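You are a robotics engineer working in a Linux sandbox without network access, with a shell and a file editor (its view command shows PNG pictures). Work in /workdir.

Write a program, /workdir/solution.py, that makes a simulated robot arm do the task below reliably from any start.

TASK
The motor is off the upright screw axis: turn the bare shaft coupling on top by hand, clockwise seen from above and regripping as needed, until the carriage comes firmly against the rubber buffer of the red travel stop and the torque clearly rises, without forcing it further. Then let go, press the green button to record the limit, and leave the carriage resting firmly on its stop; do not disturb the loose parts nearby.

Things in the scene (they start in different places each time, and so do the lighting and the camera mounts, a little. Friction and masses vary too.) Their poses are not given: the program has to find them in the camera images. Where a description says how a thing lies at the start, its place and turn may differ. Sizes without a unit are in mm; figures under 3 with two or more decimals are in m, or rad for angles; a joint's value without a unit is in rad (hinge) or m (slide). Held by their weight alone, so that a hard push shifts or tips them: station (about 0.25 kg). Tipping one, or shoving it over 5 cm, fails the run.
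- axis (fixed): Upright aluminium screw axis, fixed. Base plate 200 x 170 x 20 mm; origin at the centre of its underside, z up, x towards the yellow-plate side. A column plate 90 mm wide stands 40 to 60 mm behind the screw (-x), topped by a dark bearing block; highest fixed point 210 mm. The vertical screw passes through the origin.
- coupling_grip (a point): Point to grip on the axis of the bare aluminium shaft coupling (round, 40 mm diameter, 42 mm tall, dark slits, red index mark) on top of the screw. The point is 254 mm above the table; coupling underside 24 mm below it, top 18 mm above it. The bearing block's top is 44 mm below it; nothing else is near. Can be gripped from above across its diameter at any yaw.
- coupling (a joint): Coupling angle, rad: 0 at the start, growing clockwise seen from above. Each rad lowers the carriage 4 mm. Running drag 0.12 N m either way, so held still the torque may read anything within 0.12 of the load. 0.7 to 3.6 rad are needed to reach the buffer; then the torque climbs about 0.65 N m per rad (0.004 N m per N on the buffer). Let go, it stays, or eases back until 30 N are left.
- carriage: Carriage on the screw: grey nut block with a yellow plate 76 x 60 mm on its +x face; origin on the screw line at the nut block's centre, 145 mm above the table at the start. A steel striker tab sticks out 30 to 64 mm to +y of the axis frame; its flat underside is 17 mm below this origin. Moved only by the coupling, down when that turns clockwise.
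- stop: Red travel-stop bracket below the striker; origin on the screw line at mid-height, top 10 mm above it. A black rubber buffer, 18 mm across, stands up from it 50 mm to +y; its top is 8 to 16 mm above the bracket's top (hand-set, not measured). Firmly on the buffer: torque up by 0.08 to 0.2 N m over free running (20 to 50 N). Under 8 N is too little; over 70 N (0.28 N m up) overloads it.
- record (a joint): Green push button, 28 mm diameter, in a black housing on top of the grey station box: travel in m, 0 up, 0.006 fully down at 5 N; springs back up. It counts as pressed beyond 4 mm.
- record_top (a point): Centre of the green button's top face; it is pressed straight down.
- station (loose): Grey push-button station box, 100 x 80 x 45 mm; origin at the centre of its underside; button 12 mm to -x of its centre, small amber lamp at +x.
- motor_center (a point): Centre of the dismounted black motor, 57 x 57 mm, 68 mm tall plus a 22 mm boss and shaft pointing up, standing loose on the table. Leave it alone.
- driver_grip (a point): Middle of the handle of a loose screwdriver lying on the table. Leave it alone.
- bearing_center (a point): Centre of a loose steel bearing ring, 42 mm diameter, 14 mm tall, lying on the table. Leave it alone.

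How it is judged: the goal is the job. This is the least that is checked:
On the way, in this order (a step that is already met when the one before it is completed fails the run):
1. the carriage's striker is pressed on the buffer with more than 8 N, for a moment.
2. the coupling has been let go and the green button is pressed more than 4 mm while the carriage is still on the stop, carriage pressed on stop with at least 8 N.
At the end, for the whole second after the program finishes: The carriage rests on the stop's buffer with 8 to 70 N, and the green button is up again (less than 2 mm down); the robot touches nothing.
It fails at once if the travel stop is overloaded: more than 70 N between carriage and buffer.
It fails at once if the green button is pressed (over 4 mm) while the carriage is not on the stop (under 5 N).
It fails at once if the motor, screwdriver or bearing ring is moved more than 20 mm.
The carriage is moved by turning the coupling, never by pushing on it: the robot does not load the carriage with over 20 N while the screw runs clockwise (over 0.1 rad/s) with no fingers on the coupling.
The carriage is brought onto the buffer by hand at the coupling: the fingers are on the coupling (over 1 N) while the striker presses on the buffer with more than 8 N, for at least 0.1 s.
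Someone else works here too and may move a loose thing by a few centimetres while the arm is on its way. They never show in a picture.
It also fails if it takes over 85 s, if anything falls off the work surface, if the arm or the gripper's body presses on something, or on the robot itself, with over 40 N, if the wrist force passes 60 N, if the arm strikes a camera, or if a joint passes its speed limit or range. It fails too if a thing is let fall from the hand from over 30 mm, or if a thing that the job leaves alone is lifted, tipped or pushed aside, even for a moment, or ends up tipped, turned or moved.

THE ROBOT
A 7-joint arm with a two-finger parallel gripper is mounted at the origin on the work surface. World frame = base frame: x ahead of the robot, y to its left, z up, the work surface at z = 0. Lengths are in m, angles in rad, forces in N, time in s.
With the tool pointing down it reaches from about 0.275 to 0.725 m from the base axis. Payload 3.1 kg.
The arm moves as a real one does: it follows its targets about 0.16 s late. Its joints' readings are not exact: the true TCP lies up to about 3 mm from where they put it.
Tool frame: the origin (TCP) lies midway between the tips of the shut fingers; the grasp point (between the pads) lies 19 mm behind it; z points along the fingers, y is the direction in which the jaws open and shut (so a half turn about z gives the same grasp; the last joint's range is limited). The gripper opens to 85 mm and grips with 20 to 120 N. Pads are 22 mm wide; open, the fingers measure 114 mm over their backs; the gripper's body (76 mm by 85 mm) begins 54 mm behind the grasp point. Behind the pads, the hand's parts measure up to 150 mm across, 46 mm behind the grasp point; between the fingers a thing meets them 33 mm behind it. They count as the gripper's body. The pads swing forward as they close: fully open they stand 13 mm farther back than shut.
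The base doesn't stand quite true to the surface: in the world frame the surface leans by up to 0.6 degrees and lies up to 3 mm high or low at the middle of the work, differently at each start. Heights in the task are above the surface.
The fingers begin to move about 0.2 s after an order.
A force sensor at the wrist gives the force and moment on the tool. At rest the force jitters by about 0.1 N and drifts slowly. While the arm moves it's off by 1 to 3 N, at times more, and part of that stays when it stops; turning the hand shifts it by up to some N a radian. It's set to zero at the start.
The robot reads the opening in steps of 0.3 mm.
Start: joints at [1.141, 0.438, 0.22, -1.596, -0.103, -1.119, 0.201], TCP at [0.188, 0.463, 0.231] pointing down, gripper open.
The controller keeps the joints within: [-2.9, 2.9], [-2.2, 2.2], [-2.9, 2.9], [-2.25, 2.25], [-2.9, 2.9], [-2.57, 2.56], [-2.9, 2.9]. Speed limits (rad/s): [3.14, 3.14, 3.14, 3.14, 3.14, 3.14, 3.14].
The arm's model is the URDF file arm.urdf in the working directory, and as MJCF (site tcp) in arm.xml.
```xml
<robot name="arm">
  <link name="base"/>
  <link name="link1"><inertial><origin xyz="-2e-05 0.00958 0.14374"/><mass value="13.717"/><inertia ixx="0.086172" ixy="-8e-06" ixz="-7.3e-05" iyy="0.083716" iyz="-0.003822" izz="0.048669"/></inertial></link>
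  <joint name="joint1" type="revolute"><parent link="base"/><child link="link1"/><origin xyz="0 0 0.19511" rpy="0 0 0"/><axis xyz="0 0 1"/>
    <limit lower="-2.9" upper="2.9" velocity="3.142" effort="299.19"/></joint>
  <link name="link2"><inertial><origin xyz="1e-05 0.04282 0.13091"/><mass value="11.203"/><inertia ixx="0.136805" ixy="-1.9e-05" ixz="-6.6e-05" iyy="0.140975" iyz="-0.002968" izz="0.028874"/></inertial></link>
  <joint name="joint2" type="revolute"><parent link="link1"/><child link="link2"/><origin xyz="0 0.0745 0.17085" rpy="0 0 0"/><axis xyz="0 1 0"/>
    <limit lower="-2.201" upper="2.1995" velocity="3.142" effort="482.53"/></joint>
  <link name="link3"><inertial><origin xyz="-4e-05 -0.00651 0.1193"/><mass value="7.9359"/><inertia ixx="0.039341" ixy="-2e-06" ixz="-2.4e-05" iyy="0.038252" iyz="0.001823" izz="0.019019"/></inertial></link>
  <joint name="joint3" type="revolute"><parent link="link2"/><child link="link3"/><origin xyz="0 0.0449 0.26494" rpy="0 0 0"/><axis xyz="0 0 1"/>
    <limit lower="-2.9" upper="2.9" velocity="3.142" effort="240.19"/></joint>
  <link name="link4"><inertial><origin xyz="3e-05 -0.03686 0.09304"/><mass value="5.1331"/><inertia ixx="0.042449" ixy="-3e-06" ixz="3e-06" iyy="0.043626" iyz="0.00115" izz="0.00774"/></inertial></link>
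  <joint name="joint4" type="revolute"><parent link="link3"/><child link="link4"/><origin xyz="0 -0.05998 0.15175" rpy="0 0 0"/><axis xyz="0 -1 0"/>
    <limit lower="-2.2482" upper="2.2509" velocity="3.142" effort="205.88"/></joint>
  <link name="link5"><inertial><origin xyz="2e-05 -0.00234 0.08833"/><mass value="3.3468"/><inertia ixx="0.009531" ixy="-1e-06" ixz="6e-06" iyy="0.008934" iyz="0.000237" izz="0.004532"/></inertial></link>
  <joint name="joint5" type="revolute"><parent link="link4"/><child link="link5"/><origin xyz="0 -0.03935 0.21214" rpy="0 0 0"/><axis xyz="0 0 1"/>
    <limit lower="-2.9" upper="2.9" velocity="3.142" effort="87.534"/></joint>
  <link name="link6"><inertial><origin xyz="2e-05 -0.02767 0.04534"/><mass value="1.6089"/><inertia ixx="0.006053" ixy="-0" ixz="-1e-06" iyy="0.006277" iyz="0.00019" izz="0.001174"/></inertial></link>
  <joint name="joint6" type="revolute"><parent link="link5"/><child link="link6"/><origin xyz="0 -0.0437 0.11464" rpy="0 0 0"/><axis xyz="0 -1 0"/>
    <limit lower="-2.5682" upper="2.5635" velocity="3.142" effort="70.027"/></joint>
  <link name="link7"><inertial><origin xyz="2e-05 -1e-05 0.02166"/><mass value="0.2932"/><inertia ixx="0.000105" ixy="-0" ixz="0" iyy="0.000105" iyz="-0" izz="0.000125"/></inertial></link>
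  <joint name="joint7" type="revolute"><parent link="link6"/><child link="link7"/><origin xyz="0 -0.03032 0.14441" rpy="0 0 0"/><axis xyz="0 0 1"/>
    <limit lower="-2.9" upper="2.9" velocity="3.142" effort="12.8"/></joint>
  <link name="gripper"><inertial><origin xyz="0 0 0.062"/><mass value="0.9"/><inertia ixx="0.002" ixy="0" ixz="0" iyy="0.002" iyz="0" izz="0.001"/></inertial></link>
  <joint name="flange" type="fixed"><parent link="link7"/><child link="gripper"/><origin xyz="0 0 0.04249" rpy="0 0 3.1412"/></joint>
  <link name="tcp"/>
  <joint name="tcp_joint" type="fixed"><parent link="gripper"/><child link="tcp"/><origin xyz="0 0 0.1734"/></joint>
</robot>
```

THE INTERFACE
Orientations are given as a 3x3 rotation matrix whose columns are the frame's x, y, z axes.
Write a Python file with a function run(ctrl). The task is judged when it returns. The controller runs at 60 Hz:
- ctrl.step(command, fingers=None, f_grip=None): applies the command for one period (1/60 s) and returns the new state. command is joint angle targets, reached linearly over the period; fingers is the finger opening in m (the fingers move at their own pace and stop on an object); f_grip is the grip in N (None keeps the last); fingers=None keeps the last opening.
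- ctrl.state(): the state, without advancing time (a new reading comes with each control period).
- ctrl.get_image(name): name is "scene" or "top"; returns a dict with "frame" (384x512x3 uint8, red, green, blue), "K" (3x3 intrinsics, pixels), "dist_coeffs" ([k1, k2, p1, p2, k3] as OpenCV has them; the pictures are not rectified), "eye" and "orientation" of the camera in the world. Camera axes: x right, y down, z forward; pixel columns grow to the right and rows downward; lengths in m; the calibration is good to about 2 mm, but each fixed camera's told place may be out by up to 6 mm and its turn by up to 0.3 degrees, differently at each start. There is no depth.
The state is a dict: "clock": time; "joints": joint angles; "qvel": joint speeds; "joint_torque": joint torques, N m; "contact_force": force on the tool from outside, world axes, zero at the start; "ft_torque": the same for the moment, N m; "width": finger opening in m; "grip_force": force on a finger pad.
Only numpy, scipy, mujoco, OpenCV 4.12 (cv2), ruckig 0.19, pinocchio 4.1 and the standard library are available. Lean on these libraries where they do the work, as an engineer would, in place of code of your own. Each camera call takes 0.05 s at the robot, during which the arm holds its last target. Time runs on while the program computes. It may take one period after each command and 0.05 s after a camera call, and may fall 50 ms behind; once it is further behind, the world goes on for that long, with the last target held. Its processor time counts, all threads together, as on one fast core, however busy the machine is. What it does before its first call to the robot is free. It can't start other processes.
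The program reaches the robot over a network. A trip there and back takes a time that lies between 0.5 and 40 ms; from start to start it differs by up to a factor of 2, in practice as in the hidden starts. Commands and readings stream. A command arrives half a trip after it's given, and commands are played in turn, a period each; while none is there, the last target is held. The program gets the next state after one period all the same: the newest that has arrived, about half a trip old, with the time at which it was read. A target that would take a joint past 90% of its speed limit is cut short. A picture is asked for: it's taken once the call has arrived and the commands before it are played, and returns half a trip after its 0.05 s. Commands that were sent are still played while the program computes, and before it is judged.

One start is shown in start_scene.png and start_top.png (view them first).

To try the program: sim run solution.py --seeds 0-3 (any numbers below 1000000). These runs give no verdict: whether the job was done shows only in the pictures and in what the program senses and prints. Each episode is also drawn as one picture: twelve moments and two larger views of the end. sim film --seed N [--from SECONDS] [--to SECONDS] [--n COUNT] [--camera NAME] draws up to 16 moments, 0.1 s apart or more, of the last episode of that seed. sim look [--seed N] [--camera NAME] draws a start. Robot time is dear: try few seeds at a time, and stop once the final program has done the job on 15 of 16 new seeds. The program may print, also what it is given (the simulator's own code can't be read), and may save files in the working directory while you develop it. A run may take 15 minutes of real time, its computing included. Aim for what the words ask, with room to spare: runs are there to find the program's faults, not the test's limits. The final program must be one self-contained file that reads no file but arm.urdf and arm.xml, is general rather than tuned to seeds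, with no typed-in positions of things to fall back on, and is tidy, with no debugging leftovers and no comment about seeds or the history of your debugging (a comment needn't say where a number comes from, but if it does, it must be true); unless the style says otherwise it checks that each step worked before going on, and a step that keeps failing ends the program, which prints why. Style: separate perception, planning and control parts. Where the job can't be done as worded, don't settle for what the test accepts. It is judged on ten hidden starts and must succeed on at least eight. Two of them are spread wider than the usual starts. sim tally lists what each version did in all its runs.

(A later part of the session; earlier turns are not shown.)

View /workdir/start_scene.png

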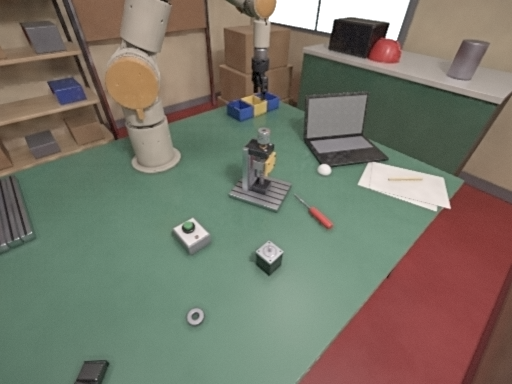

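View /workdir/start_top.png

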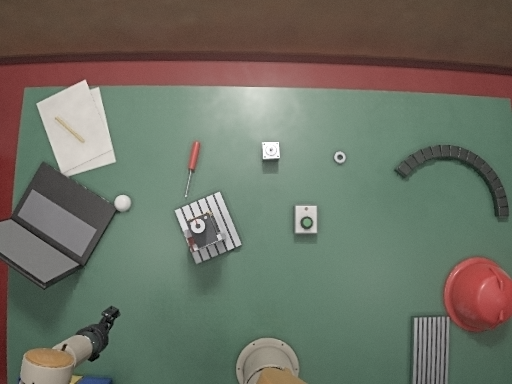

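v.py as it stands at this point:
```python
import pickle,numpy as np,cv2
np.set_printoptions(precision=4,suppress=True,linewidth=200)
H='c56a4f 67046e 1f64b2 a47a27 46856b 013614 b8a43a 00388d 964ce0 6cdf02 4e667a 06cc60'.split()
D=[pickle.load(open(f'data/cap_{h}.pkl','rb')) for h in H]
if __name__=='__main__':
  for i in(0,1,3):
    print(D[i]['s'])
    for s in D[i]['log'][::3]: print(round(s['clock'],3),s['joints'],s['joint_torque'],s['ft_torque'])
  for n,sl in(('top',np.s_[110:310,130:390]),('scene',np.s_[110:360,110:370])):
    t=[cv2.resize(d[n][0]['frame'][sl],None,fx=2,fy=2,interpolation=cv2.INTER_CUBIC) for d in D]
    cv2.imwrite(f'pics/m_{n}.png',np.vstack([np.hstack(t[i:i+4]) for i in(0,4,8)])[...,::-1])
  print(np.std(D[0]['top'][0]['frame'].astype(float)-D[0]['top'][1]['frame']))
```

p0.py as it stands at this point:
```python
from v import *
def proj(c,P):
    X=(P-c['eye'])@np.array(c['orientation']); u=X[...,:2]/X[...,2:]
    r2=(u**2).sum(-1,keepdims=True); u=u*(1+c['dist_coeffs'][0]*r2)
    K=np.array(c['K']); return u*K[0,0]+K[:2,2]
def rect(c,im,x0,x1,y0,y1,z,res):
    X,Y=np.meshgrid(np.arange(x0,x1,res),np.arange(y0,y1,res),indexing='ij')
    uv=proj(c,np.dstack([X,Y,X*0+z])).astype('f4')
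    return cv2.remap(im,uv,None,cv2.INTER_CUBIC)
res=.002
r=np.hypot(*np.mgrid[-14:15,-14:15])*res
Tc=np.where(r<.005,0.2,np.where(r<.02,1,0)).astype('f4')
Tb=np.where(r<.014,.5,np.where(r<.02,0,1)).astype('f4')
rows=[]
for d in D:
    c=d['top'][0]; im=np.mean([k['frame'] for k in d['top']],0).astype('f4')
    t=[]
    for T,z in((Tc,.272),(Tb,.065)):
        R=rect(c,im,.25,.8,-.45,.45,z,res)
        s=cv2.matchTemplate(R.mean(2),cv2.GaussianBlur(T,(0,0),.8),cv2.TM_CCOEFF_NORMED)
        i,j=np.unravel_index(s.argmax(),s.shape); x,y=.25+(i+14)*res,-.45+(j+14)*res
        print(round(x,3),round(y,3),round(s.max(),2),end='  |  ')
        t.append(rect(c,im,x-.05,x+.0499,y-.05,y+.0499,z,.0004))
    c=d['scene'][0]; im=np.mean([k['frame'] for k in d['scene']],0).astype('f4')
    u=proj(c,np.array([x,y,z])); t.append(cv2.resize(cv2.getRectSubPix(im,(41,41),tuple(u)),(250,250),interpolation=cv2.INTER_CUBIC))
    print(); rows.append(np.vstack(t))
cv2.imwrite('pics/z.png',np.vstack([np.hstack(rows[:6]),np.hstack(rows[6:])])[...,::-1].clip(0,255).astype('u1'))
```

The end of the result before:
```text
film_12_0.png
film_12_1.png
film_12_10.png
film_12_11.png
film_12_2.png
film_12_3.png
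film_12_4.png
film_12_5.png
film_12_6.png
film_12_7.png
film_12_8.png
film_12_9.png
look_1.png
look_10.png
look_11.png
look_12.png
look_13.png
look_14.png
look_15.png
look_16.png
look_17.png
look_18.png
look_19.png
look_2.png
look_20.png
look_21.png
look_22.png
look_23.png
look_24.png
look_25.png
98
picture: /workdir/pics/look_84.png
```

```bash
cd /workdir; for k in $(seq 4 83); do mv pics/look_$k.png looks/top_$((k+96)).png; done; cat > p1.py <<'E'
exec(open('p0.py').read().split('rows=[]')[0])
c=dict(D[0]['top'][0]); c['eye']=np.array([.48,.07,1.318]); a=.087
c['orientation']=np.array([[0,-np.cos(a),np.sin(a)],[-1,0,0],[0,-np.sin(a),-np.cos(a)]])
tt=[]
for sd in range(100,180):
    im=cv2.imread(f'looks/top_{sd}.png')[...,::-1].astype('f4'); t=[];P=[]
    print(sd,end=' ')
    for T,z in((Tc,.272),(Tb,.07)):
        R=rect(c,im,.2,.85,-.55,.55,z,res)
        s=cv2.matchTemplate(R.mean(2),cv2.GaussianBlur(T,(0,0),.8),cv2.TM_CCOEFF_NORMED)
        i,j=np.unravel_index(s.argmax(),s.shape); x,y=.2+(i+14)*res,-.55+(j+14)*res; m=s.max()
        s[max(i-10,0):i+10,max(j-10,0):j+10]=0; P.append([x,y])
        print(f'{x:.3f} {y:.3f} r {np.hypot(x,y):.3f} {m:.2f} {s.max():.2f}',end='  |  ')
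        t.append(rect(c,im,x-.05,x+.0499,y-.05,y+.0499,z,.001))
    print(round(np.linalg.norm(np.diff(P,axis=0)),3)); tt.append(np.hstack(t))
print(im.shape)
cv2.imwrite('pics/z.png',np.vstack([np.hstack(tt[i:i+8]) for i in range(0,80,8)])[...,::-1].clip(0,255).astype('u1'))
E
python3 p1.py
```

View /workdir/pics/z.png

```text
100 0.536 0.444 r 0.696 0.86 0.83  |  0.532 -0.182 r 0.562 0.90 0.56  |  0.626
101 0.566 0.416 r 0.702 0.84 0.81  |  0.606 0.118 r 0.617 0.90 0.51  |  0.301
102 0.536 0.434 r 0.690 0.87 0.81  |  0.436 -0.256 r 0.506 0.84 0.52  |  0.697
103 0.558 0.442 r 0.712 0.85 0.83  |  0.446 0.126 r 0.463 0.82 0.57  |  0.335
104 0.474 0.180 r 0.507 0.86 0.83  |  0.570 -0.058 r 0.573 0.87 0.50  |  0.257
105 0.556 0.426 r 0.700 0.87 0.83  |  0.378 0.210 r 0.432 0.83 0.55  |  0.28
106 0.616 -0.236 r 0.660 0.84 0.67  |  0.464 0.076 r 0.470 0.91 0.50  |  0.347
107 0.554 0.438 r 0.706 0.84 0.84  |  0.608 -0.298 r 0.677 0.86 0.57  |  0.738
108 0.544 0.428 r 0.692 0.86 0.80  |  0.484 -0.146 r 0.506 0.84 0.49  |  0.577
109 0.560 0.446 r 0.716 0.84 0.73  |  0.466 0.302 r 0.555 0.90 0.54  |  0.172
110 0.538 0.414 r 0.679 0.86 0.72  |  0.602 0.188 r 0.631 0.85 0.55  |  0.235
111 0.456 0.220 r 0.506 0.89 0.86  |  0.470 -0.298 r 0.557 0.85 0.50  |  0.518
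112 0.568 0.434 r 0.715 0.86 0.81  |  0.484 -0.134 r 0.502 0.81 0.51  |  0.574
113 0.540 0.408 r 0.677 0.86 0.84  |  0.526 -0.148 r 0.546 0.91 0.53  |  0.556
114 0.570 0.436 r 0.718 0.85 0.77  |  0.544 0.006 r 0.544 0.84 0.51  |  0.431
115 0.562 0.434 r 0.710 0.86 0.78  |  0.420 0.192 r 0.462 0.82 0.52  |  0.281
116 0.548 0.444 r 0.705 0.84 0.72  |  0.480 -0.084 r 0.487 0.89 0.58  |  0.532
117 0.536 0.424 r 0.683 0.84 0.60  |  0.554 -0.224 r 0.598 0.80 0.66  |  0.648
118 0.550 0.414 r 0.688 0.86 0.85  |  0.566 0.216 r 0.606 0.84 0.54  |  0.199
119 0.470 0.104 r 0.481 0.89 0.85  |  0.516 -0.134 r 0.533 0.86 0.51  |  0.242
120 0.540 0.434 r 0.693 0.85 0.85  |  0.542 -0.188 r 0.574 0.91 0.51  |  0.622
121 0.530 0.438 r 0.688 0.87 0.83  |  0.532 -0.104 r 0.542 0.83 0.54  |  0.542
122 0.552 0.422 r 0.695 0.88 0.69  |  0.504 -0.100 r 0.514 0.85 0.53  |  0.524
123 0.552 0.436 r 0.703 0.85 0.82  |  0.516 0.172 r 0.544 0.93 0.59  |  0.266
124 0.546 0.412 r 0.684 0.85 0.66  |  0.650 0.092 r 0.656 0.90 0.54  |  0.336
125 0.550 0.428 r 0.697 0.84 0.70  |  0.478 -0.086 r 0.486 0.85 0.49  |  0.519
126 0.562 0.428 r 0.706 0.88 0.72  |  0.582 -0.152 r 0.602 0.89 0.53  |  0.58
127 0.544 0.440 r 0.700 0.85 0.82  |  0.542 -0.226 r 0.587 0.88 0.59  |  0.666
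128 0.416 -0.190 r 0.457 0.88 0.84  |  0.558 0.100 r 0.567 0.90 0.56  |  0.323
129 0.526 0.406 r 0.664 0.86 0.80  |  0.368 0.214 r 0.426 0.90 0.57  |  0.249
130 0.436 -0.274 r 0.515 0.89 0.73  |  0.444 0.054 r 0.447 0.88 0.57  |  0.328
131 0.564 0.412 r 0.698 0.86 0.76  |  0.552 -0.120 r 0.565 0.87 0.56  |  0.532
132 0.484 -0.252 r 0.546 0.90 0.63  |  0.544 0.252 r 0.600 0.81 0.50  |  0.508
133 0.526 0.408 r 0.666 0.82 0.60  |  0.420 -0.140 r 0.443 0.84 0.50  |  0.558
134 0.546 0.438 r 0.700 0.84 0.76  |  0.626 0.084 r 0.632 0.89 0.55  |  0.363
135 0.532 0.438 r 0.689 0.85 0.64  |  0.582 -0.170 r 0.606 0.89 0.50  |  0.61
136 0.552 0.068 r 0.556 0.86 0.81  |  0.618 -0.156 r 0.637 0.90 0.50  |  0.234
137 0.558 0.416 r 0.696 0.87 0.62  |  0.518 -0.214 r 0.560 0.90 0.54  |  0.631
138 0.546 0.442 r 0.702 0.87 0.71  |  0.470 -0.194 r 0.508 0.85 0.47  |  0.641
139 0.560 0.430 r 0.706 0.88 0.80  |  0.432 -0.098 r 0.443 0.86 0.56  |  0.543
140 0.476 0.126 r 0.492 0.87 0.85  |  0.470 -0.098 r 0.480 0.91 0.60  |  0.224
141 0.540 0.416 r 0.682 0.84 0.84  |  0.430 0.290 r 0.519 0.83 0.59  |  0.167
142 0.556 0.438 r 0.708 0.84 0.74  |  0.474 0.180 r 0.507 0.83 0.57  |  0.271
143 0.454 0.232 r 0.510 0.85 0.84  |  0.512 -0.154 r 0.535 0.84 0.50  |  0.39
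144 0.478 -0.154 r 0.502 0.87 0.83  |  0.454 0.052 r 0.457 0.89 0.51  |  0.207
145 0.522 0.432 r 0.678 0.86 0.81  |  0.606 -0.058 r 0.609 0.84 0.46  |  0.497
146 0.424 0.124 r 0.442 0.88 0.88  |  0.526 -0.086 r 0.533 0.84 0.59  |  0.233
147 0.534 0.416 r 0.677 0.86 0.80  |  0.600 0.244 r 0.648 0.88 0.52  |  0.184
148 0.524 0.422 r 0.673 0.86 0.69  |  0.612 0.072 r 0.616 0.83 0.61  |  0.361
149 0.554 0.416 r 0.693 0.85 0.85  |  0.390 -0.308 r 0.497 0.85 0.52  |  0.742
150 0.552 0.102 r 0.561 0.86 0.82  |  0.438 -0.202 r 0.482 0.85 0.56  |  0.325
151 0.528 -0.278 r 0.597 0.81 0.61  |  0.566 0.226 r 0.609 0.88 0.54  |  0.505
152 0.552 0.420 r 0.694 0.86 0.75  |  0.458 0.018 r 0.458 0.90 0.57  |  0.413
153 0.548 0.430 r 0.697 0.86 0.80  |  0.608 0.146 r 0.625 0.93 0.52  |  0.29
154 0.410 0.226 r 0.468 0.87 0.83  |  0.530 -0.176 r 0.558 0.81 0.54  |  0.42
155 0.536 0.448 r 0.699 0.85 0.84  |  0.440 -0.180 r 0.475 0.87 0.58  |  0.635
156 0.530 0.410 r 0.670 0.87 0.67  |  0.492 0.124 r 0.507 0.86 0.53  |  0.289
157 0.542 0.450 r 0.704 0.84 0.74  |  0.584 0.162 r 0.606 0.90 0.59  |  0.291
158 0.534 0.436 r 0.689 0.81 0.79  |  0.552 0.272 r 0.615 0.84 0.55  |  0.165
159 0.534 0.410 r 0.673 0.88 0.66  |  0.462 0.256 r 0.528 0.84 0.67  |  0.17
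160 0.566 0.432 r 0.712 0.86 0.72  |  0.458 0.146 r 0.481 0.84 0.70  |  0.306
161 0.534 0.426 r 0.683 0.88 0.58  |  0.484 0.270 r 0.554 0.85 0.61  |  0.164
162 0.420 -0.200 r 0.465 0.84 0.69  |  0.414 0.166 r 0.446 0.88 0.55  |  0.366
163 0.558 0.418 r 0.697 0.84 0.65  |  0.590 -0.208 r 0.626 0.91 0.53  |  0.627
164 0.456 0.074 r 0.462 0.89 0.87  |  0.472 -0.196 r 0.511 0.87 0.55  |  0.27
165 0.560 0.436 r 0.710 0.87 0.81  |  0.442 -0.220 r 0.494 0.90 0.51  |  0.667
166 0.552 0.444 r 0.708 0.86 0.61  |  0.418 0.224 r 0.474 0.89 0.52  |  0.258
167 0.392 0.228 r 0.453 0.89 0.85  |  0.584 -0.136 r 0.600 0.87 0.55  |  0.412
168 0.532 0.430 r 0.684 0.84 0.77  |  0.390 -0.156 r 0.420 0.88 0.57  |  0.603
169 0.540 0.424 r 0.687 0.86 0.81  |  0.534 -0.168 r 0.560 0.83 0.47  |  0.592
170 0.540 0.416 r 0.682 0.86 0.71  |  0.572 0.192 r 0.603 0.85 0.60  |  0.226
171 0.554 0.446 r 0.711 0.85 0.85  |  0.512 -0.060 r 0.516 0.89 0.53  |  0.508
172 0.534 0.416 r 0.677 0.85 0.85  |  0.440 0.080 r 0.447 0.88 0.54  |  0.349
173 0.542 0.444 r 0.701 0.85 0.71  |  0.406 0.188 r 0.447 0.88 0.57  |  0.29
174 0.440 -0.236 r 0.499 0.85 0.84  |  0.568 0.084 r 0.574 0.85 0.53  |  0.345
175 0.558 0.424 r 0.701 0.87 0.78  |  0.470 0.122 r 0.486 0.90 0.56  |  0.315
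176 0.554 0.444 r 0.710 0.84 0.71  |  0.612 -0.162 r 0.633 0.86 0.56  |  0.609
177 0.440 -0.268 r 0.515 0.92 0.87  |  0.498 0.172 r 0.527 0.88 0.52  |  0.444
178 0.548 0.432 r 0.698 0.87 0.69  |  0.496 0.120 r 0.510 0.86 0.56  |  0.316
179 0.542 0.428 r 0.691 0.86 0.64  |  0.442 0.210 r 0.489 0.92 0.52  |  0.24
(384, 512, 3)
```

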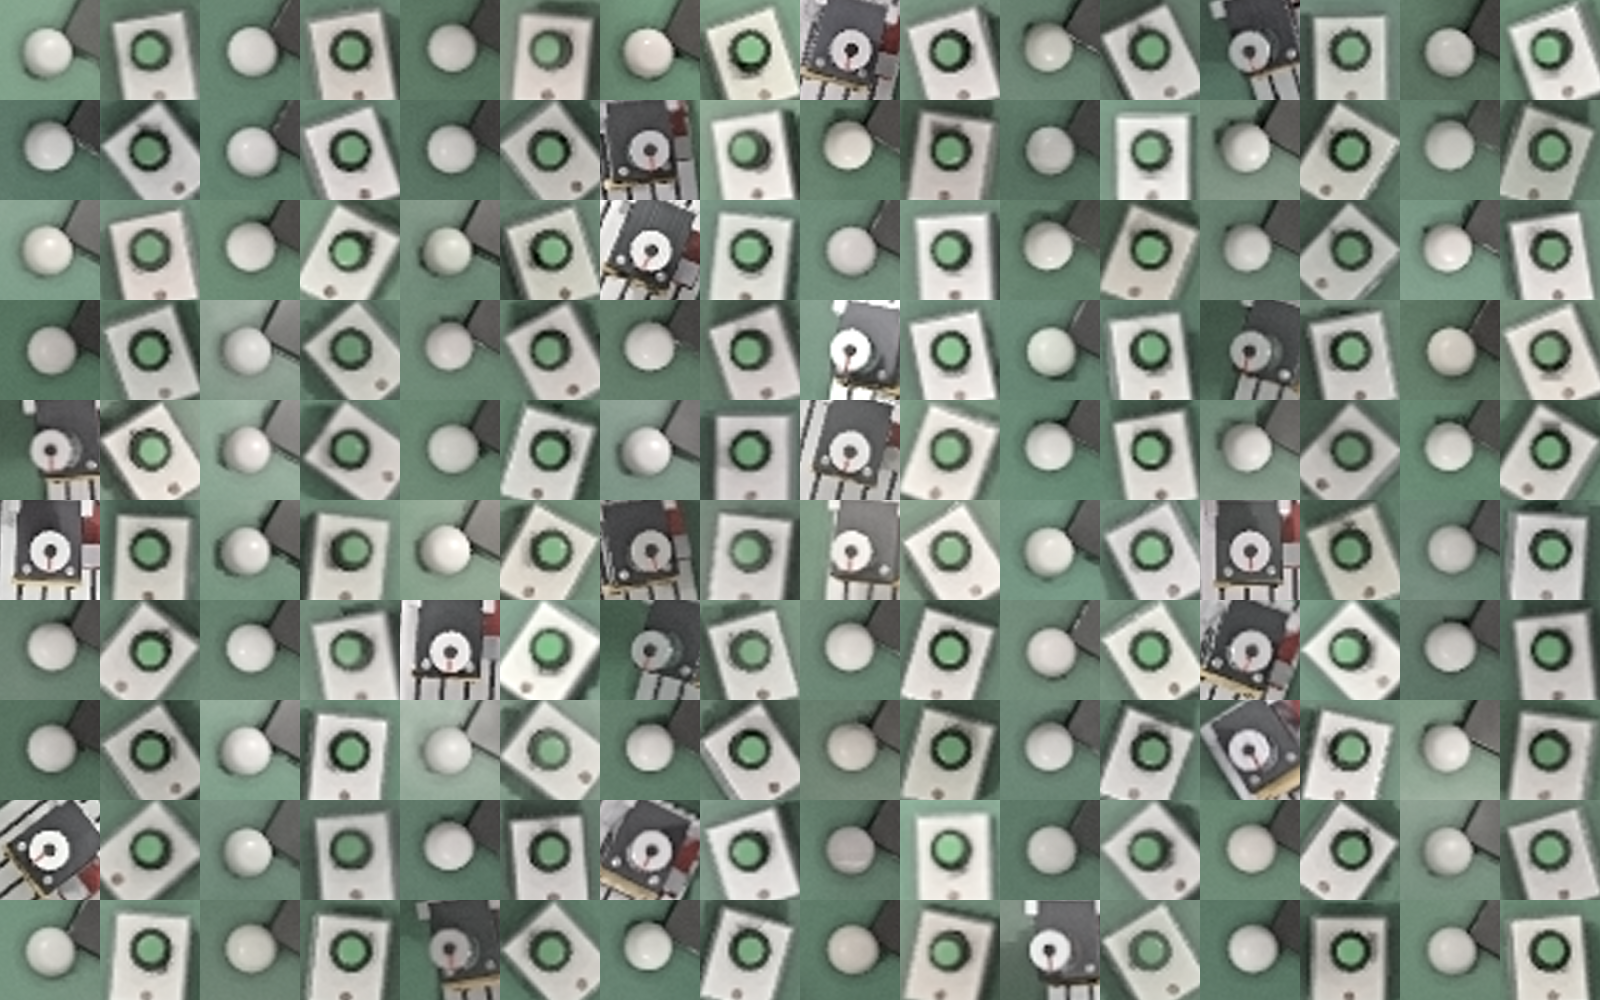

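```bash
cd /workdir; cat > perc.py <<'E'
import math

import cv2
import mujoco
import numpy as np
from ruckig import InputParameter, Ruckig, Synchronization, Trajectory

DT = 1 / 60

COUPLING_RADIUS = 0.020
COUPLING_TOP = 0.272
PLATE_TOP = 0.020
BUTTON_RADIUS = 0.014
BUTTON_TOP = 0.070


class TaskError(Exception):
    """A step failed; the message says why."""


# ---------------------------------------------------------------- perception

class View:
    """A few averaged frames of one camera, with its calibration."""

    def __init__(self, shots):
        self.image = np.mean([s["frame"] for s in shots], axis=0, dtype=np.float32)
        self.K = np.asarray(shots[0]["K"], float)
        self.dist = np.asarray(shots[0]["dist_coeffs"], float)
        self.eye = np.asarray(shots[0]["eye"], float)
        self.rotation = np.asarray(shots[0]["orientation"], float)

    def plane(self, centre, half_size, z, cell):
        """The picture resampled on the level plane z: rows along x, columns along y."""
        nx, ny = np.round(np.broadcast_to(half_size, 2) / cell).astype(int)
        corner = np.array([centre[0] - nx * cell, centre[1] - ny * cell, z])
        cell_to_ray = self.rotation.T @ np.column_stack([[0, cell, 0], [cell, 0, 0], corner - self.eye])
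        u, v = cv2.initUndistortRectifyMap(self.K, self.dist, np.linalg.inv(cell_to_ray), np.eye(3),
                                           (2 * ny + 1, 2 * nx + 1), cv2.CV_32FC1)
        return cv2.remap(self.image, u, v, cv2.INTER_CUBIC)


def radii(half_size, cell):
    n = round(half_size / cell)
    return np.hypot(*np.mgrid[-n:n + 1, -n:n + 1]) * cell


def match_rings(grey, rings, cell):
    """Correlation of each cell's surroundings with concentric rings [(outer radius, brightness)]."""
    r = radii(rings[-1][0], cell)
    pattern = np.select([r < edge for edge, _ in rings], [level for _, level in rings], rings[-1][1])
    pattern = cv2.GaussianBlur(pattern.astype(np.float32), (0, 0), 0.0015 / cell)
    n = len(r) // 2
    return np.pad(cv2.matchTemplate(grey, pattern, cv2.TM_CCOEFF_NORMED), n)


def best_cell(score, centre, cell):
    index = np.array(np.unravel_index(score.argmax(), score.shape))
    return np.asarray(centre) + (index - np.array(score.shape) // 2) * cell, float(score.max())


def greenness(image):
    return (image[..., 1] - (image[..., 0] + image[..., 2]) / 2) / (image.mean(axis=2) + 10)


SEARCH_CENTRE, SEARCH_HALF = (0.45, 0.0), np.array([0.40, 0.60])
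COARSE, FINE = 0.002, 0.0005
BORE_RINGS = [(0.0065, 0.0), (0.013, 1.0)]
COUPLING_RINGS = [(0.0065, 0.2), (COUPLING_RADIUS, 1.0), (0.025, 0.0)]
BUTTON_RINGS = [(BUTTON_RADIUS, 0.6), (0.021, 0.0), (0.028, 1.0)]
BUTTON_FACE_RINGS = [(BUTTON_RADIUS, 1.0), (0.016, 0.0)]


def find_coupling(top):
    """xy of the coupling: a bright bored disc above a plate that hides the green table."""
    grey = top.plane(SEARCH_CENTRE, SEARCH_HALF, COUPLING_TOP, COARSE).mean(axis=2)
    shape = np.minimum(match_rings(grey, COUPLING_RINGS, COARSE), match_rings(grey, BORE_RINGS, COARSE))
    green = greenness(top.plane(SEARCH_CENTRE, SEARCH_HALF, PLATE_TOP, COARSE))
    covered = cv2.blur((green < 0.5 * np.median(green)).astype(np.float32), (55, 55))
    S = shape * covered
    xy, score = best_cell(S, SEARCH_CENTRE, COARSE)
    i,j=np.unravel_index(S.argmax(),S.shape); S[max(i-10,0):i+10,max(j-10,0):j+10]=0; print(f'{score:.2f} {covered[i,j]:.2f} next {S.max():.2f}',end=' ')
    grey = top.plane(xy, 0.032, COUPLING_TOP, FINE).mean(axis=2)
    return best_cell(match_rings(grey, COUPLING_RINGS, FINE) + match_rings(grey, BORE_RINGS, FINE), xy, FINE)[0]


def find_button(top):
    """xy of the button: a green disc in a black ring on a light box."""
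    image = top.plane(SEARCH_CENTRE, SEARCH_HALF, BUTTON_TOP, COARSE)
    S=match_rings(image.mean(axis=2), BUTTON_RINGS, COARSE)
    xy, score = best_cell(S, SEARCH_CENTRE, COARSE)
    i,j=np.unravel_index(S.argmax(),S.shape); S[max(i-10,0):i+10,max(j-10,0):j+10]=0; print(f'| {score:.2f} next {S.max():.2f}',end=' ')
    image = top.plane(xy, 0.024, BUTTON_TOP, FINE)
    face = 2 * image[..., 1] - image[..., 0] - image[..., 2]
    xy,s= best_cell(match_rings(face, BUTTON_FACE_RINGS, FINE), xy, FINE)
    print(f'face {s:.2f}',end=' ')
    return xy
E
cat > p2.py <<'E'
from v import *
from perc import *
import time
c=dict(D[0]['top'][0]); c['eye']=np.array([.48,.07,1.318]); a=.087
c['orientation']=np.array([[0,-np.cos(a),np.sin(a)],[-1,0,0],[0,-np.sin(a),-np.cos(a)]])
V=[View(d['top']) for d in D]+[View([dict(c,frame=cv2.imread(f'looks/top_{sd}.png')[...,::-1])]) for sd in range(100,180)]
tt=[]
for k,v in enumerate(V):
    t0=time.process_time();print(k if k<12 else k+88,end=' ')
    a=find_coupling(v);b=find_button(v); print(a,round(np.hypot(*a),3),b,round(np.hypot(*b),3),round(np.hypot(*(a-b)),3),round(time.process_time()-t0,2))
    t=[v.plane(a,.03,.272,.0005),v.plane(b,.03,.07,.0005)]
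    cv2.circle(t[0],(60,60),40,(0,0,255));cv2.circle(t[1],(60,60),28,(255,0,0));tt.append(np.hstack(t))
tt+=[tt[0]*0]*4
cv2.imwrite('pics/z.png',np.vstack([np.hstack(tt[i:i+8]) for i in range(0,96,8)])[...,::-1].clip(0,255).astype('u1'))
E
python3 p2.py
```

View /workdir/pics/z.png

```text
0 0.81 1.00 next 0.48 | 0.96 next 0.61 face 0.93 [0.6495 0.253 ] 0.697 [ 0.5695 -0.095 ] 0.577 0.357 0.07
1 0.95 1.00 next 0.45 | 0.95 next 0.61 face 0.92 [ 0.6025 -0.174 ] 0.627 [0.507 0.166] 0.533 0.353 0.06
2 0.81 1.00 next 0.39 | 0.92 next 0.62 face 0.92 [0.5355 0.223 ] 0.58 [ 0.511  -0.1005] 0.521 0.324 0.06
3 0.84 1.00 next 0.46 | 0.92 next 0.56 face 0.92 [ 0.461  -0.1245] 0.478 [0.5105 0.1085] 0.522 0.238 0.06
4 0.91 1.00 next 0.39 | 0.94 next 0.59 face 0.92 [0.4865 0.167 ] 0.514 [ 0.5045 -0.0775] 0.51 0.245 0.06
5 0.92 1.00 next 0.35 | 0.91 next 0.64 face 0.92 [ 0.513 -0.31 ] 0.599 [0.627 0.288] 0.69 0.609 0.06
6 0.90 1.00 next 0.39 | 0.94 next 0.60 face 0.93 [0.4995 0.1635] 0.526 [ 0.526 -0.075] 0.531 0.24 0.06
7 0.93 1.00 next 0.46 | 0.94 next 0.55 face 0.92 [ 0.4795 -0.0465] 0.482 [0.5125 0.194 ] 0.548 0.243 0.08
8 0.87 0.98 next 0.41 | 0.89 next 0.53 face 0.92 [0.469  0.2345] 0.524 [ 0.5625 -0.253 ] 0.617 0.496 0.08
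9 0.86 1.00 next 0.51 | 0.91 next 0.64 face 0.92 [ 0.4415 -0.166 ] 0.472 [0.596  0.1455] 0.614 0.348 0.07
10 0.92 1.00 next 0.44 | 0.94 next 0.63 face 0.93 [0.506  0.1545] 0.529 [ 0.541 -0.298] 0.618 0.454 0.07
11 0.86 1.00 next 0.32 | 0.92 next 0.63 face 0.92 [0.563 0.207] 0.6 [ 0.5565 -0.195 ] 0.59 0.402 0.06
100 0.89 1.00 next 0.41 | 0.96 next 0.58 face 0.93 [0.575  0.0845] 0.581 [ 0.5325 -0.1835] 0.563 0.271 0.06
101 0.87 1.00 next 0.49 | 0.97 next 0.55 face 0.93 [ 0.5895 -0.221 ] 0.63 [0.607 0.119] 0.619 0.34 0.06
102 0.89 1.00 next 0.44 | 0.90 next 0.55 face 0.93 [0.4735 0.1885] 0.51 [ 0.435  -0.2585] 0.506 0.449 0.06
103 0.87 1.00 next 0.45 | 0.90 next 0.59 face 0.92 [ 0.491  -0.3185] 0.585 [0.4455 0.1265] 0.463 0.447 0.06
104 0.90 1.00 next 0.38 | 0.94 next 0.59 face 0.93 [0.4735 0.181 ] 0.507 [ 0.5715 -0.0595] 0.575 0.26 0.06
105 0.87 1.00 next 0.49 | 0.90 next 0.53 face 0.93 [ 0.517  -0.1715] 0.545 [0.377 0.211] 0.432 0.407 0.07
106 0.90 1.00 next 0.42 | 0.97 next 0.63 face 0.92 [ 0.617 -0.237] 0.661 [0.4635 0.0765] 0.47 0.349 0.08
107 0.87 1.00 next 0.48 | 0.91 next 0.60 face 0.92 [0.5595 0.082 ] 0.565 [ 0.607  -0.3005] 0.677 0.385 0.07
108 0.88 1.00 next 0.42 | 0.91 next 0.52 face 0.93 [0.486  0.2445] 0.544 [ 0.4845 -0.149 ] 0.507 0.394 0.07
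109 0.77 1.00 next 0.37 | 0.97 next 0.62 face 0.93 [ 0.595 -0.246] 0.644 [0.4655 0.3035] 0.556 0.565 0.06
110 0.80 1.00 next 0.45 | 0.92 next 0.59 face 0.93 [ 0.4365 -0.231 ] 0.494 [0.603  0.1875] 0.631 0.45 0.06
111 0.94 1.00 next 0.45 | 0.87 next 0.49 face 0.92 [0.456  0.2195] 0.506 [ 0.469  -0.3035] 0.559 0.523 0.06
112 0.89 1.00 next 0.34 | 0.90 next 0.55 face 0.93 [0.486  0.1975] 0.525 [ 0.4845 -0.1355] 0.503 0.333 0.06
113 0.90 1.00 next 0.43 | 0.95 next 0.60 face 0.92 [0.5205 0.0255] 0.521 [ 0.526 -0.149] 0.547 0.175 0.06
114 0.86 1.00 next 0.50 | 0.92 next 0.66 face 0.92 [ 0.5835 -0.216 ] 0.622 [0.5445 0.0055] 0.545 0.225 0.06
115 0.85 1.00 next 0.42 | 0.93 next 0.52 face 0.92 [ 0.5855 -0.2875] 0.652 [0.4195 0.193 ] 0.462 0.508 0.06
116 0.65 1.00 next 0.37 | 0.96 next 0.64 face 0.93 [0.4355 0.32  ] 0.54 [ 0.479  -0.0855] 0.487 0.408 0.05
117 0.73 1.00 next 0.38 | 0.87 next 0.61 face 0.92 [0.5965 0.003 ] 0.597 [ 0.5555 -0.227 ] 0.6 0.234 0.06
118 0.90 1.00 next 0.50 | 0.92 next 0.61 face 0.92 [ 0.5745 -0.2955] 0.646 [0.5665 0.2185] 0.607 0.514 0.07
119 0.92 1.00 next 0.39 | 0.95 next 0.57 face 0.92 [0.47  0.105] 0.482 [ 0.5165 -0.1355] 0.534 0.245 0.07
120 0.92 1.00 next 0.56 | 0.95 next 0.56 face 0.92 [0.517 0.026] 0.518 [ 0.542  -0.1895] 0.574 0.217 0.07
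121 0.89 1.00 next 0.44 | 0.91 next 0.52 face 0.92 [0.459 0.177] 0.492 [ 0.532  -0.1045] 0.542 0.291 0.06
122 0.74 1.00 next 0.47 | 0.90 next 0.52 face 0.92 [0.624  0.2035] 0.656 [ 0.504  -0.1005] 0.514 0.327 0.06
123 0.93 1.00 next 0.44 | 0.96 next 0.58 face 0.92 [ 0.5145 -0.0425] 0.516 [0.517  0.1735] 0.545 0.216 0.07
124 0.73 1.00 next 0.38 | 0.97 next 0.59 face 0.92 [ 0.4425 -0.1895] 0.481 [0.651  0.0915] 0.657 0.35 0.07
125 0.76 1.00 next 0.51 | 0.90 next 0.62 face 0.92 [0.6565 0.224 ] 0.694 [ 0.477  -0.0865] 0.485 0.359 0.07
126 0.85 1.00 next 0.49 | 0.93 next 0.52 face 0.92 [0.549  0.1705] 0.575 [ 0.5825 -0.1545] 0.603 0.327 0.07
127 0.84 1.00 next 0.41 | 0.94 next 0.54 face 0.93 [0.4715 0.0865] 0.479 [ 0.5425 -0.2285] 0.589 0.323 0.07
128 0.91 1.00 next 0.43 | 0.95 next 0.59 face 0.92 [ 0.416  -0.1905] 0.458 [0.5585 0.1005] 0.567 0.324 0.08
129 0.85 1.00 next 0.37 | 0.95 next 0.56 face 0.92 [ 0.454  -0.1975] 0.495 [0.367 0.215] 0.425 0.422 0.08
130 0.91 1.00 next 0.42 | 0.94 next 0.63 face 0.92 [ 0.4365 -0.2745] 0.516 [0.4445 0.055 ] 0.448 0.33 0.09
131 0.83 1.00 next 0.40 | 0.93 next 0.58 face 0.92 [0.617  0.0635] 0.62 [ 0.5525 -0.122 ] 0.566 0.196 0.08
132 0.92 1.00 next 0.52 | 0.90 next 0.59 face 0.93 [ 0.484  -0.2515] 0.545 [0.5445 0.2535] 0.601 0.509 0.07
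133 0.65 1.00 next 0.34 | 0.88 next 0.64 face 0.92 [0.439  0.2035] 0.484 [ 0.4185 -0.141 ] 0.442 0.345 0.07
134 0.75 1.00 next 0.47 | 0.95 next 0.56 face 0.92 [ 0.5115 -0.1245] 0.526 [0.6275 0.084 ] 0.633 0.239 0.07
135 0.74 1.00 next 0.35 | 0.96 next 0.67 face 0.93 [0.491  0.2195] 0.538 [ 0.5825 -0.1715] 0.607 0.402 0.08
136 0.90 1.00 next 0.40 | 0.96 next 0.56 face 0.93 [0.5535 0.0675] 0.558 [ 0.618 -0.158] 0.638 0.235 0.08
137 0.68 1.00 next 0.48 | 0.95 next 0.49 face 0.92 [0.6785 0.0235] 0.679 [ 0.518  -0.2155] 0.561 0.288 0.08
138 0.57 1.00 next 0.47 | 0.90 next 0.59 face 0.93 [0.616 0.312] 0.691 [ 0.4705 -0.1945] 0.509 0.527 0.08
139 0.89 1.00 next 0.43 | 0.90 next 0.54 face 0.92 [0.548 0.127] 0.563 [ 0.4315 -0.0995] 0.443 0.255 0.08
140 0.88 1.00 next 0.44 | 0.97 next 0.58 face 0.92 [0.477 0.126] 0.493 [ 0.47 -0.1 ] 0.481 0.226 0.07
141 0.88 1.00 next 0.45 | 0.89 next 0.64 face 0.92 [ 0.552  -0.3175] 0.637 [0.4295 0.2935] 0.52 0.623 0.08
142 0.83 1.00 next 0.35 | 0.91 next 0.66 face 0.92 [ 0.599 -0.045] 0.601 [0.474 0.182] 0.508 0.259 0.08
143 0.91 1.00 next 0.42 | 0.91 next 0.57 face 0.93 [0.4545 0.233 ] 0.511 [ 0.512 -0.156] 0.535 0.393 0.09
144 0.91 1.00 next 0.47 | 0.93 next 0.63 face 0.92 [ 0.479  -0.1535] 0.503 [0.4545 0.052 ] 0.457 0.207 0.08
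145 0.91 1.00 next 0.44 | 0.93 next 0.63 face 0.93 [0.5015 0.2125] 0.545 [ 0.607 -0.058] 0.61 0.29 0.07
146 0.89 1.00 next 0.41 | 0.91 next 0.60 face 0.92 [0.425 0.124] 0.443 [ 0.5265 -0.0875] 0.534 0.235 0.07
147 0.86 1.00 next 0.44 | 0.96 next 0.63 face 0.92 [ 0.4835 -0.2935] 0.566 [0.601  0.2455] 0.649 0.552 0.07
148 0.79 1.00 next 0.35 | 0.90 next 0.58 face 0.92 [ 0.434 -0.156] 0.461 [0.6135 0.072 ] 0.618 0.29 0.07
149 0.92 1.00 next 0.38 | 0.91 next 0.55 face 0.92 [0.42   0.1585] 0.449 [ 0.39 -0.31] 0.498 0.469 0.07
150 0.91 1.00 next 0.46 | 0.90 next 0.61 face 0.93 [0.5535 0.102 ] 0.563 [ 0.4355 -0.2035] 0.481 0.327 0.08
151 0.89 1.00 next 0.47 | 0.93 next 0.64 face 0.92 [ 0.528  -0.2785] 0.597 [0.567  0.2275] 0.611 0.508 0.09
152 0.84 1.00 next 0.51 | 0.96 next 0.55 face 0.92 [ 0.612  -0.2595] 0.665 [0.458  0.0165] 0.458 0.316 0.08
153 0.88 1.00 next 0.48 | 0.96 next 0.64 face 0.92 [ 0.5585 -0.266 ] 0.619 [0.6085 0.146 ] 0.626 0.415 0.08
154 0.90 1.00 next 0.31 | 0.88 next 0.54 face 0.92 [0.411 0.227] 0.47 [ 0.53   -0.1795] 0.56 0.424 0.07
155 0.91 1.00 next 0.47 | 0.95 next 0.61 face 0.93 [0.483 0.16 ] 0.509 [ 0.4395 -0.181 ] 0.475 0.344 0.07
156 0.64 1.00 next 0.33 | 0.92 next 0.56 face 0.92 [ 0.5355 -0.291 ] 0.609 [0.4925 0.124 ] 0.508 0.417 0.07
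157 0.85 1.00 next 0.51 | 0.95 next 0.63 face 0.92 [ 0.559 -0.09 ] 0.566 [0.5855 0.162 ] 0.607 0.253 0.07
158 0.87 1.00 next 0.48 | 0.89 next 0.63 face 0.92 [ 0.6075 -0.226 ] 0.648 [0.552  0.2725] 0.616 0.502 0.07
159 0.72 1.00 next 0.34 | 0.90 next 0.62 face 0.92 [ 0.547  -0.3075] 0.628 [0.4615 0.257 ] 0.528 0.571 0.08
160 0.76 1.00 next 0.43 | 0.90 next 0.64 face 0.92 [ 0.4705 -0.1435] 0.492 [0.457 0.147] 0.48 0.291 0.09
161 0.64 1.00 next 0.47 | 0.90 next 0.57 face 0.92 [ 0.5805 -0.1825] 0.609 [0.4855 0.272 ] 0.557 0.464 0.08
162 0.86 1.00 next 0.37 | 0.94 next 0.68 face 0.92 [ 0.4195 -0.2015] 0.465 [0.413  0.1665] 0.445 0.368 0.08
163 0.74 1.00 next 0.49 | 0.96 next 0.55 face 0.93 [0.619 0.181] 0.645 [ 0.5915 -0.2105] 0.628 0.392 0.08
164 0.90 0.99 next 0.45 | 0.93 next 0.61 face 0.93 [0.4555 0.073 ] 0.461 [ 0.4705 -0.1975] 0.51 0.271 0.07
165 0.88 1.00 next 0.43 | 0.95 next 0.61 face 0.93 [0.4115 0.247 ] 0.48 [ 0.4405 -0.221 ] 0.493 0.469 0.07
166 0.74 1.00 next 0.45 | 0.95 next 0.53 face 0.93 [ 0.5745 -0.11  ] 0.585 [0.4185 0.2245] 0.475 0.369 0.07
167 0.91 1.00 next 0.42 | 0.92 next 0.57 face 0.92 [0.3925 0.229 ] 0.454 [ 0.5855 -0.139 ] 0.602 0.416 0.09
168 0.83 1.00 next 0.40 | 0.94 next 0.57 face 0.93 [0.5885 0.139 ] 0.605 [ 0.3885 -0.157 ] 0.419 0.357 0.08
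169 0.94 1.00 next 0.46 | 0.88 next 0.56 face 0.92 [0.562  0.1245] 0.576 [ 0.5345 -0.1715] 0.561 0.297 0.09
170 0.80 1.00 next 0.36 | 0.89 next 0.57 face 0.92 [ 0.447  -0.1945] 0.487 [0.572  0.1935] 0.604 0.408 0.07
171 0.88 0.99 next 0.44 | 0.97 next 0.65 face 0.93 [0.4375 0.18  ] 0.473 [ 0.512 -0.061] 0.516 0.252 0.07
172 0.89 1.00 next 0.47 | 0.94 next 0.61 face 0.92 [ 0.479  -0.2385] 0.535 [0.4385 0.0805] 0.446 0.322 0.07
173 0.73 1.00 next 0.40 | 0.96 next 0.53 face 0.93 [ 0.566 -0.052] 0.568 [0.4065 0.189 ] 0.448 0.289 0.08
174 0.88 1.00 next 0.47 | 0.90 next 0.58 face 0.92 [ 0.439 -0.237] 0.499 [0.569  0.0845] 0.575 0.347 0.1
175 0.83 1.00 next 0.32 | 0.95 next 0.55 face 0.92 [ 0.443  -0.2985] 0.534 [0.4695 0.122 ] 0.485 0.421 0.09
176 0.76 1.00 next 0.37 | 0.90 next 0.58 face 0.93 [0.6585 0.2495] 0.704 [ 0.614  -0.1655] 0.636 0.417 0.08
177 0.92 1.00 next 0.42 | 0.92 next 0.63 face 0.92 [ 0.44  -0.269] 0.516 [0.4985 0.1725] 0.528 0.445 0.07
178 0.78 1.00 next 0.36 | 0.93 next 0.57 face 0.92 [ 0.5615 -0.0875] 0.568 [0.497 0.12 ] 0.511 0.217 0.07
179 0.76 1.00 next 0.31 | 0.97 next 0.56 face 0.92 [ 0.4535 -0.1015] 0.465 [0.442  0.2105] 0.49 0.312 0.07
```

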